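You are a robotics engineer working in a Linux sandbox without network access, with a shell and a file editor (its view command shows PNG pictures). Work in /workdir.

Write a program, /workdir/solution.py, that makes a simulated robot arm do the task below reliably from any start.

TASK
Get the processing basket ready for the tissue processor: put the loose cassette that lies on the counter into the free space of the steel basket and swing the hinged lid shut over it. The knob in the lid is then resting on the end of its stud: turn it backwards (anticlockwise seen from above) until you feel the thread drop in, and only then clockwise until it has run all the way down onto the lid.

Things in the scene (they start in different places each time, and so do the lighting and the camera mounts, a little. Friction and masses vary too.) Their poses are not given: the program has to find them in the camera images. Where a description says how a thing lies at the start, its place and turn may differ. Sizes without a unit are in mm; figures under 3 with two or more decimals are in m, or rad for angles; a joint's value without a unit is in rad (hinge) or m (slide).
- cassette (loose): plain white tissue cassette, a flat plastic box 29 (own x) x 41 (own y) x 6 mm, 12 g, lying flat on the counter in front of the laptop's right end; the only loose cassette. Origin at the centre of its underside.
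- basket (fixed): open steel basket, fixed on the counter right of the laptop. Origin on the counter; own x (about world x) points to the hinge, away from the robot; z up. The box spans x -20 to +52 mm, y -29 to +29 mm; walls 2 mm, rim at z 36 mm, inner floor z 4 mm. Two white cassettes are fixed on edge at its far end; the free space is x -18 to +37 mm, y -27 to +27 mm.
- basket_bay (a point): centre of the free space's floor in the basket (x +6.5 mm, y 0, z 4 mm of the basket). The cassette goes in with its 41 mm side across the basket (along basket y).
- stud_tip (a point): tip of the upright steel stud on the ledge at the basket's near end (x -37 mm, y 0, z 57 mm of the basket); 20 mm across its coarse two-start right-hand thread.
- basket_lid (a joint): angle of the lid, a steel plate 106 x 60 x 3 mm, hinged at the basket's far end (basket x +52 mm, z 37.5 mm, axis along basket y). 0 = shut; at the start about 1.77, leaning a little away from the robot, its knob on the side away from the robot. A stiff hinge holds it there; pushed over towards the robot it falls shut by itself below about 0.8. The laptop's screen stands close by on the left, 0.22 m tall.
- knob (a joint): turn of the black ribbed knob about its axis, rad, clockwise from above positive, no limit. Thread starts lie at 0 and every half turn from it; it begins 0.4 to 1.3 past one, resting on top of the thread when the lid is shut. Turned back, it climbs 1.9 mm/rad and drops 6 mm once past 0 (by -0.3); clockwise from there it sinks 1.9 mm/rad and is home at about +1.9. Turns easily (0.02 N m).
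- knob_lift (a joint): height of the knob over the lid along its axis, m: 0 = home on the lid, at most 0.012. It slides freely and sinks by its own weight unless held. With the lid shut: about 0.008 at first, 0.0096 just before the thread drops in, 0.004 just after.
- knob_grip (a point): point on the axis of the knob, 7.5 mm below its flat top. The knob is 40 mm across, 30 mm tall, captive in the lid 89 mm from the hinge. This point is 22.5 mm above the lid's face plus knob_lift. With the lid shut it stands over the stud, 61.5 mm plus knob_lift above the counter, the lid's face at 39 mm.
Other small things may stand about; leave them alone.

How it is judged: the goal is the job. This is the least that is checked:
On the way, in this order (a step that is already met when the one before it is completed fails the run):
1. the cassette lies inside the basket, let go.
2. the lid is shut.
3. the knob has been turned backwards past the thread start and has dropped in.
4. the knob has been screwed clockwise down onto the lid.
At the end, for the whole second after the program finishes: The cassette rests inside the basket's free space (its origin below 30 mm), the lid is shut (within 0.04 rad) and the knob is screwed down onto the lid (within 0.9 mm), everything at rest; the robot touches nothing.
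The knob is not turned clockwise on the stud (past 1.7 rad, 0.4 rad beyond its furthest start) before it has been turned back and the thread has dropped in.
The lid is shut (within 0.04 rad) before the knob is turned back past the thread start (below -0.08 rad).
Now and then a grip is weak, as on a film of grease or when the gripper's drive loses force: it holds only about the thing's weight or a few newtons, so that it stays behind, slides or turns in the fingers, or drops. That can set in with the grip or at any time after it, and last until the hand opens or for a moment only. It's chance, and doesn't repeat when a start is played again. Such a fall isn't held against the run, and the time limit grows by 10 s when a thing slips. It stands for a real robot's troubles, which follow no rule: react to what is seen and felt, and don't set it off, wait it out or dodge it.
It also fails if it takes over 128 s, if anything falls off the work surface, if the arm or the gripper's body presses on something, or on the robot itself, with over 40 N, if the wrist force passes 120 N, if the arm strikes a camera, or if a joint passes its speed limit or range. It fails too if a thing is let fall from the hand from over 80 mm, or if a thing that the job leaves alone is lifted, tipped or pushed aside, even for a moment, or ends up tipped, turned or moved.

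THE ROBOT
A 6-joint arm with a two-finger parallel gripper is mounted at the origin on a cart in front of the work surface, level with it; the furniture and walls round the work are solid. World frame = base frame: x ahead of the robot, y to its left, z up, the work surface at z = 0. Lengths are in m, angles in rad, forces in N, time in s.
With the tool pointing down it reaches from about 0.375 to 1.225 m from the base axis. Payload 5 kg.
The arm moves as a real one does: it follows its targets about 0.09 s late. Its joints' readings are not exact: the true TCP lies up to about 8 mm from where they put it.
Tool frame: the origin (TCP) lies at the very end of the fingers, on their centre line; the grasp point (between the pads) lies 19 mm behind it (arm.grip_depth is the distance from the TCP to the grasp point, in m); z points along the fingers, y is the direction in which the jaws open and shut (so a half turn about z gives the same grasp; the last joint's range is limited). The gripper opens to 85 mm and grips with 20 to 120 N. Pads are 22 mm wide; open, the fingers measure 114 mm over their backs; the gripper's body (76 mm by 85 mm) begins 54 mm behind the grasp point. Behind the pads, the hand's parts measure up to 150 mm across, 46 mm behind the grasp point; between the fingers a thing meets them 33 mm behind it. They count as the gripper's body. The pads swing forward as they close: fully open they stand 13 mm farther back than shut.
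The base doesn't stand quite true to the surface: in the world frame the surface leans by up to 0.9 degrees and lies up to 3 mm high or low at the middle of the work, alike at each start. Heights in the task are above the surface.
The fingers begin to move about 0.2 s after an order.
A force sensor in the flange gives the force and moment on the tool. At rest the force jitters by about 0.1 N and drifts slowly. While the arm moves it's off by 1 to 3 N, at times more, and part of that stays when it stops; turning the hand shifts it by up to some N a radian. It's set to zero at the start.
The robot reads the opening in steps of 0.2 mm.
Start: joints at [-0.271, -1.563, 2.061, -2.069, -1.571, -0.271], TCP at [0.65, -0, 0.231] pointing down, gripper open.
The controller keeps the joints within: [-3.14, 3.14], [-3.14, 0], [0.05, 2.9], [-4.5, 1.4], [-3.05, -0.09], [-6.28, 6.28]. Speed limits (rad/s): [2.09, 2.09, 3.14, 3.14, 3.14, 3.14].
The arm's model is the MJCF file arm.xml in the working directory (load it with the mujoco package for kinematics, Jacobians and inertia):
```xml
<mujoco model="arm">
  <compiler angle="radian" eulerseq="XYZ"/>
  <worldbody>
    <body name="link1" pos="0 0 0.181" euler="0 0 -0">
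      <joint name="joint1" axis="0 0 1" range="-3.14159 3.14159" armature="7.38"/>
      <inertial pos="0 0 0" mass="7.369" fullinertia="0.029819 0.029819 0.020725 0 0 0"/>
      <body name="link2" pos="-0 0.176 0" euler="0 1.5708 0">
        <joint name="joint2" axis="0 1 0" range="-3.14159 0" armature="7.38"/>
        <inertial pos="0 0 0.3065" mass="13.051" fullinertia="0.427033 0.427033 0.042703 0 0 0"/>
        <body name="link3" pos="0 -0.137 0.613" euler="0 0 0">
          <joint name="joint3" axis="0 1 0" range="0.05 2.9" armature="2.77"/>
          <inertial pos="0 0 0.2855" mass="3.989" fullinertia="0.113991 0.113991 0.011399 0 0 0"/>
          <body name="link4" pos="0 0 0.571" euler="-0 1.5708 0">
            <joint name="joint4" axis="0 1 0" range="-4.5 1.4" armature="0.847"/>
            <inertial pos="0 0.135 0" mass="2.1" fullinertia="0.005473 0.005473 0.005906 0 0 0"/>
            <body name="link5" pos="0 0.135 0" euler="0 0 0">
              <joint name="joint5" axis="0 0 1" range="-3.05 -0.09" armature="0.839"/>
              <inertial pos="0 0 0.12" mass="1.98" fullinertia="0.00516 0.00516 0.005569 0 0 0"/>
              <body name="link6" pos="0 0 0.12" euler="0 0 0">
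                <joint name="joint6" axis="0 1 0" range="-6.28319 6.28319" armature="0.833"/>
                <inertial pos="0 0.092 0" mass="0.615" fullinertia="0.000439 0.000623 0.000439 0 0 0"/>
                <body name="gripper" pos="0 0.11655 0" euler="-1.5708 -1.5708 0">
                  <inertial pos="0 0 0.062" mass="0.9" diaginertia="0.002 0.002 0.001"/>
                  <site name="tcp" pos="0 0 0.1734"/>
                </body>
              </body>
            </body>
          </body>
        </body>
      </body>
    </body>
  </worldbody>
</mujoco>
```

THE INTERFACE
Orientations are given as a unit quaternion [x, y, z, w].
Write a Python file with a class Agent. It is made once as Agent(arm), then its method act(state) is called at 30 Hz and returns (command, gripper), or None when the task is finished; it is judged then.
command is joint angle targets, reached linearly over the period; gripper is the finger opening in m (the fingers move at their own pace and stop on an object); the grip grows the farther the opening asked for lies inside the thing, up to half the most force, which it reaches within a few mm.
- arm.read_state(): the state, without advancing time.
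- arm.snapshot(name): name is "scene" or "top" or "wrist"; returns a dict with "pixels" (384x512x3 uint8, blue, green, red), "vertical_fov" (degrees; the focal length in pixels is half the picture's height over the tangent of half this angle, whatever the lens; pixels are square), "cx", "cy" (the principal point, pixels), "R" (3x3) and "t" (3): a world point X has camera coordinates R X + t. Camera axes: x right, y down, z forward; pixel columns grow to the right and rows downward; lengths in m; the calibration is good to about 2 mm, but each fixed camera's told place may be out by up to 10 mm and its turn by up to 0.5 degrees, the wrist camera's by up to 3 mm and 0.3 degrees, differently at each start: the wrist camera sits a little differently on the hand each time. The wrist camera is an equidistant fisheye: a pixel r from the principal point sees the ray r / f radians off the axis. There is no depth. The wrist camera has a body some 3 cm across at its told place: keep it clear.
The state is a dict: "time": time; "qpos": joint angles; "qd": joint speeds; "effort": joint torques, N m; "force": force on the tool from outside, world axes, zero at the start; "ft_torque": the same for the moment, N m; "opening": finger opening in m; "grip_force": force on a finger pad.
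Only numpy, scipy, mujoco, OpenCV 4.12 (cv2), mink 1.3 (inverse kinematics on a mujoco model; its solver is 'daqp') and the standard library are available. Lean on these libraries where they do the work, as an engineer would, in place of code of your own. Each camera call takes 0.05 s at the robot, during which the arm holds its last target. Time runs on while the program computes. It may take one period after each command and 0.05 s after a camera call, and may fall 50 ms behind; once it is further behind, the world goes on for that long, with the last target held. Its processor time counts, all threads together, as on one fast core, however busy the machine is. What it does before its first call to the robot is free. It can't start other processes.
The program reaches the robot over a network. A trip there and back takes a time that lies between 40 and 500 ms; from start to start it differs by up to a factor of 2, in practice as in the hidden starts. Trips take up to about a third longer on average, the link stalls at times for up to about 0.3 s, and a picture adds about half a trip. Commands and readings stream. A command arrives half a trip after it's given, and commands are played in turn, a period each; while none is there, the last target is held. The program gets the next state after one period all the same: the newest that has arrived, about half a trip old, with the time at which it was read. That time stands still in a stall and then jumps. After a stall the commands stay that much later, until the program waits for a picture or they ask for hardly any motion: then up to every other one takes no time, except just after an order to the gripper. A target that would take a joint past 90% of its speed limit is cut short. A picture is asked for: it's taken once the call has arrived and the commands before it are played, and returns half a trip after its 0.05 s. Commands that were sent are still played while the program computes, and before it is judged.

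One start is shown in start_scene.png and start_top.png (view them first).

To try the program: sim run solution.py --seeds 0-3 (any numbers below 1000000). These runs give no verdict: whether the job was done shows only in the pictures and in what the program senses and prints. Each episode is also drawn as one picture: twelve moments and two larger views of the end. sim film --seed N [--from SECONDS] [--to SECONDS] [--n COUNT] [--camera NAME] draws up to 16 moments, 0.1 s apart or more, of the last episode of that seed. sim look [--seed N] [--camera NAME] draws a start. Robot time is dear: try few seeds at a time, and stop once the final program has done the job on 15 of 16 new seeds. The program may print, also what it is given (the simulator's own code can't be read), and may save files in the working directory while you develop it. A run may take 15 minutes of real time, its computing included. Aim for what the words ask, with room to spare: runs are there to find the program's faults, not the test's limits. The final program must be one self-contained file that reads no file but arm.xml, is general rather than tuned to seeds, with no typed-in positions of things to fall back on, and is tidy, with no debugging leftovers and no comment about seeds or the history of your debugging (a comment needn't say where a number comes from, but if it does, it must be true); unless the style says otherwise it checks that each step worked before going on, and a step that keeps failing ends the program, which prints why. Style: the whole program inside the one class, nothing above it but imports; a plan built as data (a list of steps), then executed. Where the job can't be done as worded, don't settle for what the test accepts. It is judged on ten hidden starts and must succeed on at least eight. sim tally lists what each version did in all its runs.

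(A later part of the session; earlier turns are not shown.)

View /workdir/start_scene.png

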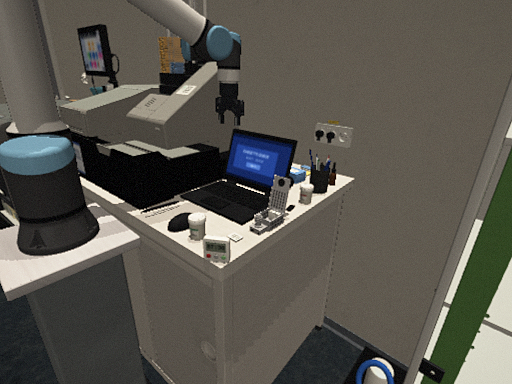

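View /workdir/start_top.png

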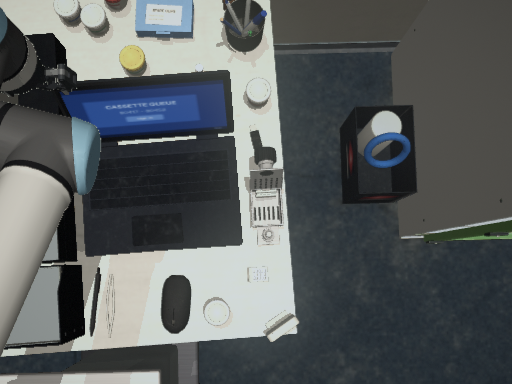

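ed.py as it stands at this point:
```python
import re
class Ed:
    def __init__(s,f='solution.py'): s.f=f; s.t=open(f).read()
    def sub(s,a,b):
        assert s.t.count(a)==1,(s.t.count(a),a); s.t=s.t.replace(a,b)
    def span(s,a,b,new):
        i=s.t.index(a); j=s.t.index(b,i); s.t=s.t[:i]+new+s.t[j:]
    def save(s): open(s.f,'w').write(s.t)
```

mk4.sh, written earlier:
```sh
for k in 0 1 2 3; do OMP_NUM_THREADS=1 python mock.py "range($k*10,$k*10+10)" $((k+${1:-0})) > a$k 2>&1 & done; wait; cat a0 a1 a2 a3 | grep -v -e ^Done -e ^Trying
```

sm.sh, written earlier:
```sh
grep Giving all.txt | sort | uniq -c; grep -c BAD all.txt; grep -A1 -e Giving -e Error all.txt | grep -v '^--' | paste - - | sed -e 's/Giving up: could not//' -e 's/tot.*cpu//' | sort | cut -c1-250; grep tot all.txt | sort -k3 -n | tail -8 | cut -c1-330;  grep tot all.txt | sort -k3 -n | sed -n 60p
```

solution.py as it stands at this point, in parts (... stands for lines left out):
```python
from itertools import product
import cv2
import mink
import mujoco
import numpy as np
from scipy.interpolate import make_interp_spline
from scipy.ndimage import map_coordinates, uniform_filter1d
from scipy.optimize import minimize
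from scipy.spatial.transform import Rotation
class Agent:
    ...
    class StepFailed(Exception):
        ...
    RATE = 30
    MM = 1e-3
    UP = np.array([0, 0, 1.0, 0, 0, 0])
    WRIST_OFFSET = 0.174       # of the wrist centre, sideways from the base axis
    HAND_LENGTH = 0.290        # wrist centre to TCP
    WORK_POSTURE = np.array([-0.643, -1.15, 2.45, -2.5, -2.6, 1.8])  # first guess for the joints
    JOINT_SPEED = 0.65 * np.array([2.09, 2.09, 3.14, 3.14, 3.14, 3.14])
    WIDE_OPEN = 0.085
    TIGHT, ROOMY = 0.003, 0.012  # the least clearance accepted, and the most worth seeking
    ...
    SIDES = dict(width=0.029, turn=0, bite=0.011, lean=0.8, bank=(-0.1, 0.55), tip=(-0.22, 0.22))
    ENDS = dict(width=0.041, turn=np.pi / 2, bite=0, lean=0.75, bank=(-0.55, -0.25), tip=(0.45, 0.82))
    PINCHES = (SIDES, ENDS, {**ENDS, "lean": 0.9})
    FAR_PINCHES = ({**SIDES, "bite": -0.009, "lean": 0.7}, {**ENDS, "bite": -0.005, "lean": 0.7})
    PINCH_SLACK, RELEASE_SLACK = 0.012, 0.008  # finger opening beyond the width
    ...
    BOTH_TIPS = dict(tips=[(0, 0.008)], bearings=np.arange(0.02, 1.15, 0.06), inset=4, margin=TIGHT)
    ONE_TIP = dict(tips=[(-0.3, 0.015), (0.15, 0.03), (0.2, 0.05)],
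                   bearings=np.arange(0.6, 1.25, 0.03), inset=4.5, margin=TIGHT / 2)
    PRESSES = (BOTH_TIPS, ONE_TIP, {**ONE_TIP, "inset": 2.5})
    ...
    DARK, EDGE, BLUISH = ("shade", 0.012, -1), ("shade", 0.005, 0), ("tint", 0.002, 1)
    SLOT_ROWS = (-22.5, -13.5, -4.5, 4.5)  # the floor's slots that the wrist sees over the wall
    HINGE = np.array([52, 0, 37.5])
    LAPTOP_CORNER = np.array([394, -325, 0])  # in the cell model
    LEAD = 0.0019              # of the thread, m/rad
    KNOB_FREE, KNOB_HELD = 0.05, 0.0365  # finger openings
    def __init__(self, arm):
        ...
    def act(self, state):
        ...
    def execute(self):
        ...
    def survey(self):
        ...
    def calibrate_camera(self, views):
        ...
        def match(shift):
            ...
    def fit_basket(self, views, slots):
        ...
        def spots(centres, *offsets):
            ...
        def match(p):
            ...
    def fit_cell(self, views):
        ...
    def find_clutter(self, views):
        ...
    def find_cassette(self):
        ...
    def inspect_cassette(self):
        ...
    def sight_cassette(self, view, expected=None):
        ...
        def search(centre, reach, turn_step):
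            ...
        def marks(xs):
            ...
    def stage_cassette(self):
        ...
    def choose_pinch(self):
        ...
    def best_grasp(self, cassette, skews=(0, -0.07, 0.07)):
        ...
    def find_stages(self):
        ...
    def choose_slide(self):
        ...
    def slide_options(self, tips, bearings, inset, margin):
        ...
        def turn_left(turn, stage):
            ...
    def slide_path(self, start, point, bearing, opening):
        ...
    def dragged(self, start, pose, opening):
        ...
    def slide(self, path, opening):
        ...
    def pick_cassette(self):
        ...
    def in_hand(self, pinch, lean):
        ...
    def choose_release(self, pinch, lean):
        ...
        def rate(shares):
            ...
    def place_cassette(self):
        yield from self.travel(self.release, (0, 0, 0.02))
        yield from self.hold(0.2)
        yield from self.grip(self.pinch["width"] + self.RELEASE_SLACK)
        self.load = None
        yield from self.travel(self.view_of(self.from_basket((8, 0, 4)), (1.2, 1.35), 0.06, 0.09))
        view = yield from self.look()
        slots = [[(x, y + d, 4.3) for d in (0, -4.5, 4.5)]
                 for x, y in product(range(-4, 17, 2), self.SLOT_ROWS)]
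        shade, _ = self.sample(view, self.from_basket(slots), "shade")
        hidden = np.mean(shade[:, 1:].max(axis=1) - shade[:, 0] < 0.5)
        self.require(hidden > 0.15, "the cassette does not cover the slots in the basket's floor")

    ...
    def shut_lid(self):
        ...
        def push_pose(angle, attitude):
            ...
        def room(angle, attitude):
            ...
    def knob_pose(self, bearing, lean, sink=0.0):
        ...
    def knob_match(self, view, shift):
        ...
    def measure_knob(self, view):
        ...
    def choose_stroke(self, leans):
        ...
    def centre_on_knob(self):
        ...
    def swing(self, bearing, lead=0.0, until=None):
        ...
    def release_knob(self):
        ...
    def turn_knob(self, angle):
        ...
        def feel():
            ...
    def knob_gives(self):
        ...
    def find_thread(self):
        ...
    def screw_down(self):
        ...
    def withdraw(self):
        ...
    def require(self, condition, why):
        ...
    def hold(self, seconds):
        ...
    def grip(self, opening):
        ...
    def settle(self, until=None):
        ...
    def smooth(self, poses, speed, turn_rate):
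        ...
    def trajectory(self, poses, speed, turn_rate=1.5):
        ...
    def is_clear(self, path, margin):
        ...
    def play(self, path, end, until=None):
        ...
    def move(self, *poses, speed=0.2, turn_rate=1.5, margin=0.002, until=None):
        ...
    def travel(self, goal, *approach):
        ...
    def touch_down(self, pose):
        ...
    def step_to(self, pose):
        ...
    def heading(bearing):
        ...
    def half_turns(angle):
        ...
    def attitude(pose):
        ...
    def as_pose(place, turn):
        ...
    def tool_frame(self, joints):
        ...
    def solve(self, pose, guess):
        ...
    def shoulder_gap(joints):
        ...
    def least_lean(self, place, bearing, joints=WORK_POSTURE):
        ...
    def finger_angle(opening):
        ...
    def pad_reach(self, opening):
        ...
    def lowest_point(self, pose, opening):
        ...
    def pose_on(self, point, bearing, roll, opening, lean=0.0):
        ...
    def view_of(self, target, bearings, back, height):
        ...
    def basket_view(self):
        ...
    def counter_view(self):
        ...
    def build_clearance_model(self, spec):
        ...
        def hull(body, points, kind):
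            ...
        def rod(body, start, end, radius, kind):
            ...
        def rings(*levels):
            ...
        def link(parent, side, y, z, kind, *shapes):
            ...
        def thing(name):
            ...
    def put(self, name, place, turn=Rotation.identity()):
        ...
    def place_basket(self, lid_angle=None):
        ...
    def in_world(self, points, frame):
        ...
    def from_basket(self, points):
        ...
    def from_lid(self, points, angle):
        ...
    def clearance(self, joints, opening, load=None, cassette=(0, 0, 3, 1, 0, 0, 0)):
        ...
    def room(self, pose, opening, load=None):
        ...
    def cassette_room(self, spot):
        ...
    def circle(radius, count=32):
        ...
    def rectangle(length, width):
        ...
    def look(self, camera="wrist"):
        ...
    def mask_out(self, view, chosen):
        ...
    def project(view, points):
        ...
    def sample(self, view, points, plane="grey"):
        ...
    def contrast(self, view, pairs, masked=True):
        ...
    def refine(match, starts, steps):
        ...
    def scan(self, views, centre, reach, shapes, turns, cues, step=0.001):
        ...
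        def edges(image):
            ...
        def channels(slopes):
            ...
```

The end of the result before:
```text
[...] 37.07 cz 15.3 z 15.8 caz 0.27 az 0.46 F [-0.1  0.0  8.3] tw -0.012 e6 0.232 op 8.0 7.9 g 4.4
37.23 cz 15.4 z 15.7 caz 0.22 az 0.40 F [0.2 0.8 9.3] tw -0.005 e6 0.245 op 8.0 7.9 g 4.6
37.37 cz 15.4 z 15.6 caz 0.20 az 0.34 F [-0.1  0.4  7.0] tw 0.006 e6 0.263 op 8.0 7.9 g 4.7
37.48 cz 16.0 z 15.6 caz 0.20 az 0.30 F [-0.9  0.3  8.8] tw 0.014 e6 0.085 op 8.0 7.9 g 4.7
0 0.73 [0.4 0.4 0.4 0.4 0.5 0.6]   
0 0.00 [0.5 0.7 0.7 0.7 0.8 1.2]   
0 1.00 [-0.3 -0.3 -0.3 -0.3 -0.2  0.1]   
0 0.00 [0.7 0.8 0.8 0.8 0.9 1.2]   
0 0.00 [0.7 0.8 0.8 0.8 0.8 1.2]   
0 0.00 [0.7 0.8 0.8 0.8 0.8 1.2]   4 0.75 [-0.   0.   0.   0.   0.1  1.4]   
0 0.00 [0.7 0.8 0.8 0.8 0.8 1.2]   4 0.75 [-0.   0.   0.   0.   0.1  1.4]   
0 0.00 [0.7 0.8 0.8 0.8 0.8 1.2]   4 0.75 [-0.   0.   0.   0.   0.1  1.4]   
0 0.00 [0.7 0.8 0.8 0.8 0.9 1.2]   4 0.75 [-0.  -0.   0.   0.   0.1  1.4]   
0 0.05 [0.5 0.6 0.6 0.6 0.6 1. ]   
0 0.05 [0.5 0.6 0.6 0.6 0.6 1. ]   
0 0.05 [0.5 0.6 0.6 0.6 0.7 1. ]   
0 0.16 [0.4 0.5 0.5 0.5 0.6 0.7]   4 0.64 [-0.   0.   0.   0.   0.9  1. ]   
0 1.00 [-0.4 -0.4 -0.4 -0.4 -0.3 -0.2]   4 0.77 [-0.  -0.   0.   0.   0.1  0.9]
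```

```bash
cd /workdir && python - <<'E'
from ed import Ed
e=Ed(); e.sub("np.mean(shade[:, 1:].max(axis=1) - shade[:, 0] < 0.5)","np.mean(np.abs(shade[:, 1:].max(axis=1) - shade[:, 0]) < 0.25)"); e.save()
E
bash mk4.sh > all.txt; bash sm.sh
```

```text
      7 Giving up: could not slide the cassette within reach: no fingertip reaches the cassette past the printer and the basket
      2 Giving up: could not slide the cassette within reach: no pinch has room both on the counter and over the basket
0
 slide the cassette within reach: no fingertip reaches the cassette past the printer and the basket	1  7  [] 0.029 [0.47 0.09] [ 0.354 -0.397  0.   ] [ 0.234 -0.243] None
 slide the cassette within reach: no fingertip reaches the cassette past the printer and the basket	53  3  [] 0.041 [0.435 0.06 ] [ 0.327 -0.398  0.1  ] [ 0.282 -0.274] None
 slide the cassette within reach: no fingertip reaches the cassette past the printer and the basket	64  6  [] 0.041 [ 0.502 -0.06 ] [ 0.326 -0.387  2.4  ] [ 0.254 -0.282] None
 slide the cassette within reach: no fingertip reaches the cassette past the printer and the basket	71  4  [] 0.041 [0.452 0.03 ] [ 0.312 -0.385  0.   ] [ 0.236 -0.258] None
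 slide the cassette within reach: no fingertip reaches the cassette past the printer and the basket	79  11  [] 0.029 [ 0.5  -0.06] [ 0.331 -0.364  0.4  ] [ 0.266 -0.226] None
 slide the cassette within reach: no fingertip reaches the cassette past the printer and the basket	83  6  [] 0.041 [ 0.457 -0.03 ] [ 0.309 -0.375  2.6  ] [ 0.283 -0.275] None
 slide the cassette within reach: no fingertip reaches the cassette past the printer and the basket	94  19  [] 0.029 [ 0.451 -0.12 ] [ 0.334 -0.316  0.2  ] [ 0.293 -0.258] None
 slide the cassette within reach: no pinch has room both on the counter and over the basket	10  12  [] 0.029 [ 0.502 -0.09 ] [ 0.316 -0.317  2.2  ] [ 0.371 -0.383] None
 slide the cassette within reach: no pinch has room both on the counter and over the basket	105  9  [] 0.041 [ 0.479 -0.03 ] [ 0.368 -0.378  1.1  ] [ 0.298 -0.297] None
56 tot 97 T [ 5  2 11  4  5  5  4 22 32  1] cl [ 25  25   2   9   4 -13   5  -2  -2   5] cpu 6  [(46, 25, 73, 0.15), (35, 45, 53, 0.0)] 0.029 [0.486 0.03 ] [ 0.32  -0.383  0.1  ] [ 0.263 -0.242] [1.   1.4  1.02]
76 tot 99 T [ 5  2 17  4  5  5  4 18 33  1] cl [ 25  17   5   8   3 -14   5  -2  -2   5] cpu 7  [(49, 25, 66, 0.15), (45, 14, 54, 0.0), (45, 8, 41, 0.0)] 0.029 [0.461 0.03 ] [ 0.353 -0.385  1.6  ] [ 0.272 -0.248] [0.88 1.28 1.02]
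25 tot 101 T [ 5  2 16  4  5  5  3 22 32  1] cl [ 25  25   5   6   4 -13   5  -2  -2   5] cpu 6  [(49, 25, 67, 0.0), (18, 45, 55, 0.0), (18, 32, 55, 0.0)] 0.029 [ 0.446 -0.03 ] [ 0.354 -0.371  0.1  ] [ 0.278 -0.281] [0.84 1.2  1.06]
8 tot 104 T [ 5  2 11  4  4  6  3 18 45  1] cl [ 25  25  10  10   4 -13   5  -2  -2   5] cpu 6  [(42, 14, 68, 0.0), (38, 14, 41, 0.0)] 0.041 [0.418 0.06 ] [ 0.316 -0.345  2.98 ] [ 0.253 -0.242] [0.76 1.04 1.14]
102 tot 105 T [ 5  2  7  4  4  6  3 25 44  1] cl [ 25  18  12  10   4 -13   4  -2  -2   5] cpu 5  [(35, 38, 67, 0.0)] 0.041 [ 0.406 -0.03 ] [ 0.289 -0.324  1.8  ] [ 0.274 -0.232] [0.76 1.   1.18]
26 tot 110 T [ 5  2 16  4  5  6  3 16 46  1] cl [ 25  25   4   9   4 -14   5  -2  -2   5] cpu 7  [(42, 25, 72, 0.15), (38, 14, 59, 0.0), (45, 14, 41, 0.0)] 0.041 [0.407 0.03 ] [ 0.299 -0.365  0.12 ] [ 0.259 -0.247] [0.8  1.   1.18]
87 tot 125 T [ 5  2  5  4  4  6  3 35 54  1] cl [ 25  25  17   7   4 -14   4  -2  -2   5] cpu 6  [(42, 11, 46, 0.0)] 0.041 [0.39 0.03] [ 0.339 -0.287  2.6  ] [ 0.246 -0.276] [0.76 0.96 1.3 ]
48 tot 126 T [ 5  2 12  4  4  6  3 33 51  1] cl [ 25  25   9  10   4 -14   5  -2  -2   5] cpu 6  [(35, 56, 69, 0.0), (8, 38, 50, 0.0)] 0.041 [0.395 0.03 ] [ 0.277 -0.328  1.1  ] [ 0.237 -0.264] [0.76 0.96 1.26]
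13 tot 80 T [ 5  2  7  4  4  6  3 18 26  1] cl [ 25  16   6  10   4 -14   5  -2  -2   5] cpu 5  [(49, 28, 69, 0.0)] 0.041 [ 0.498 -0.03 ] [ 0.338 -0.386  2.2  ] [ 0.276 -0.24 ] [0.72 1.28 0.82]
```

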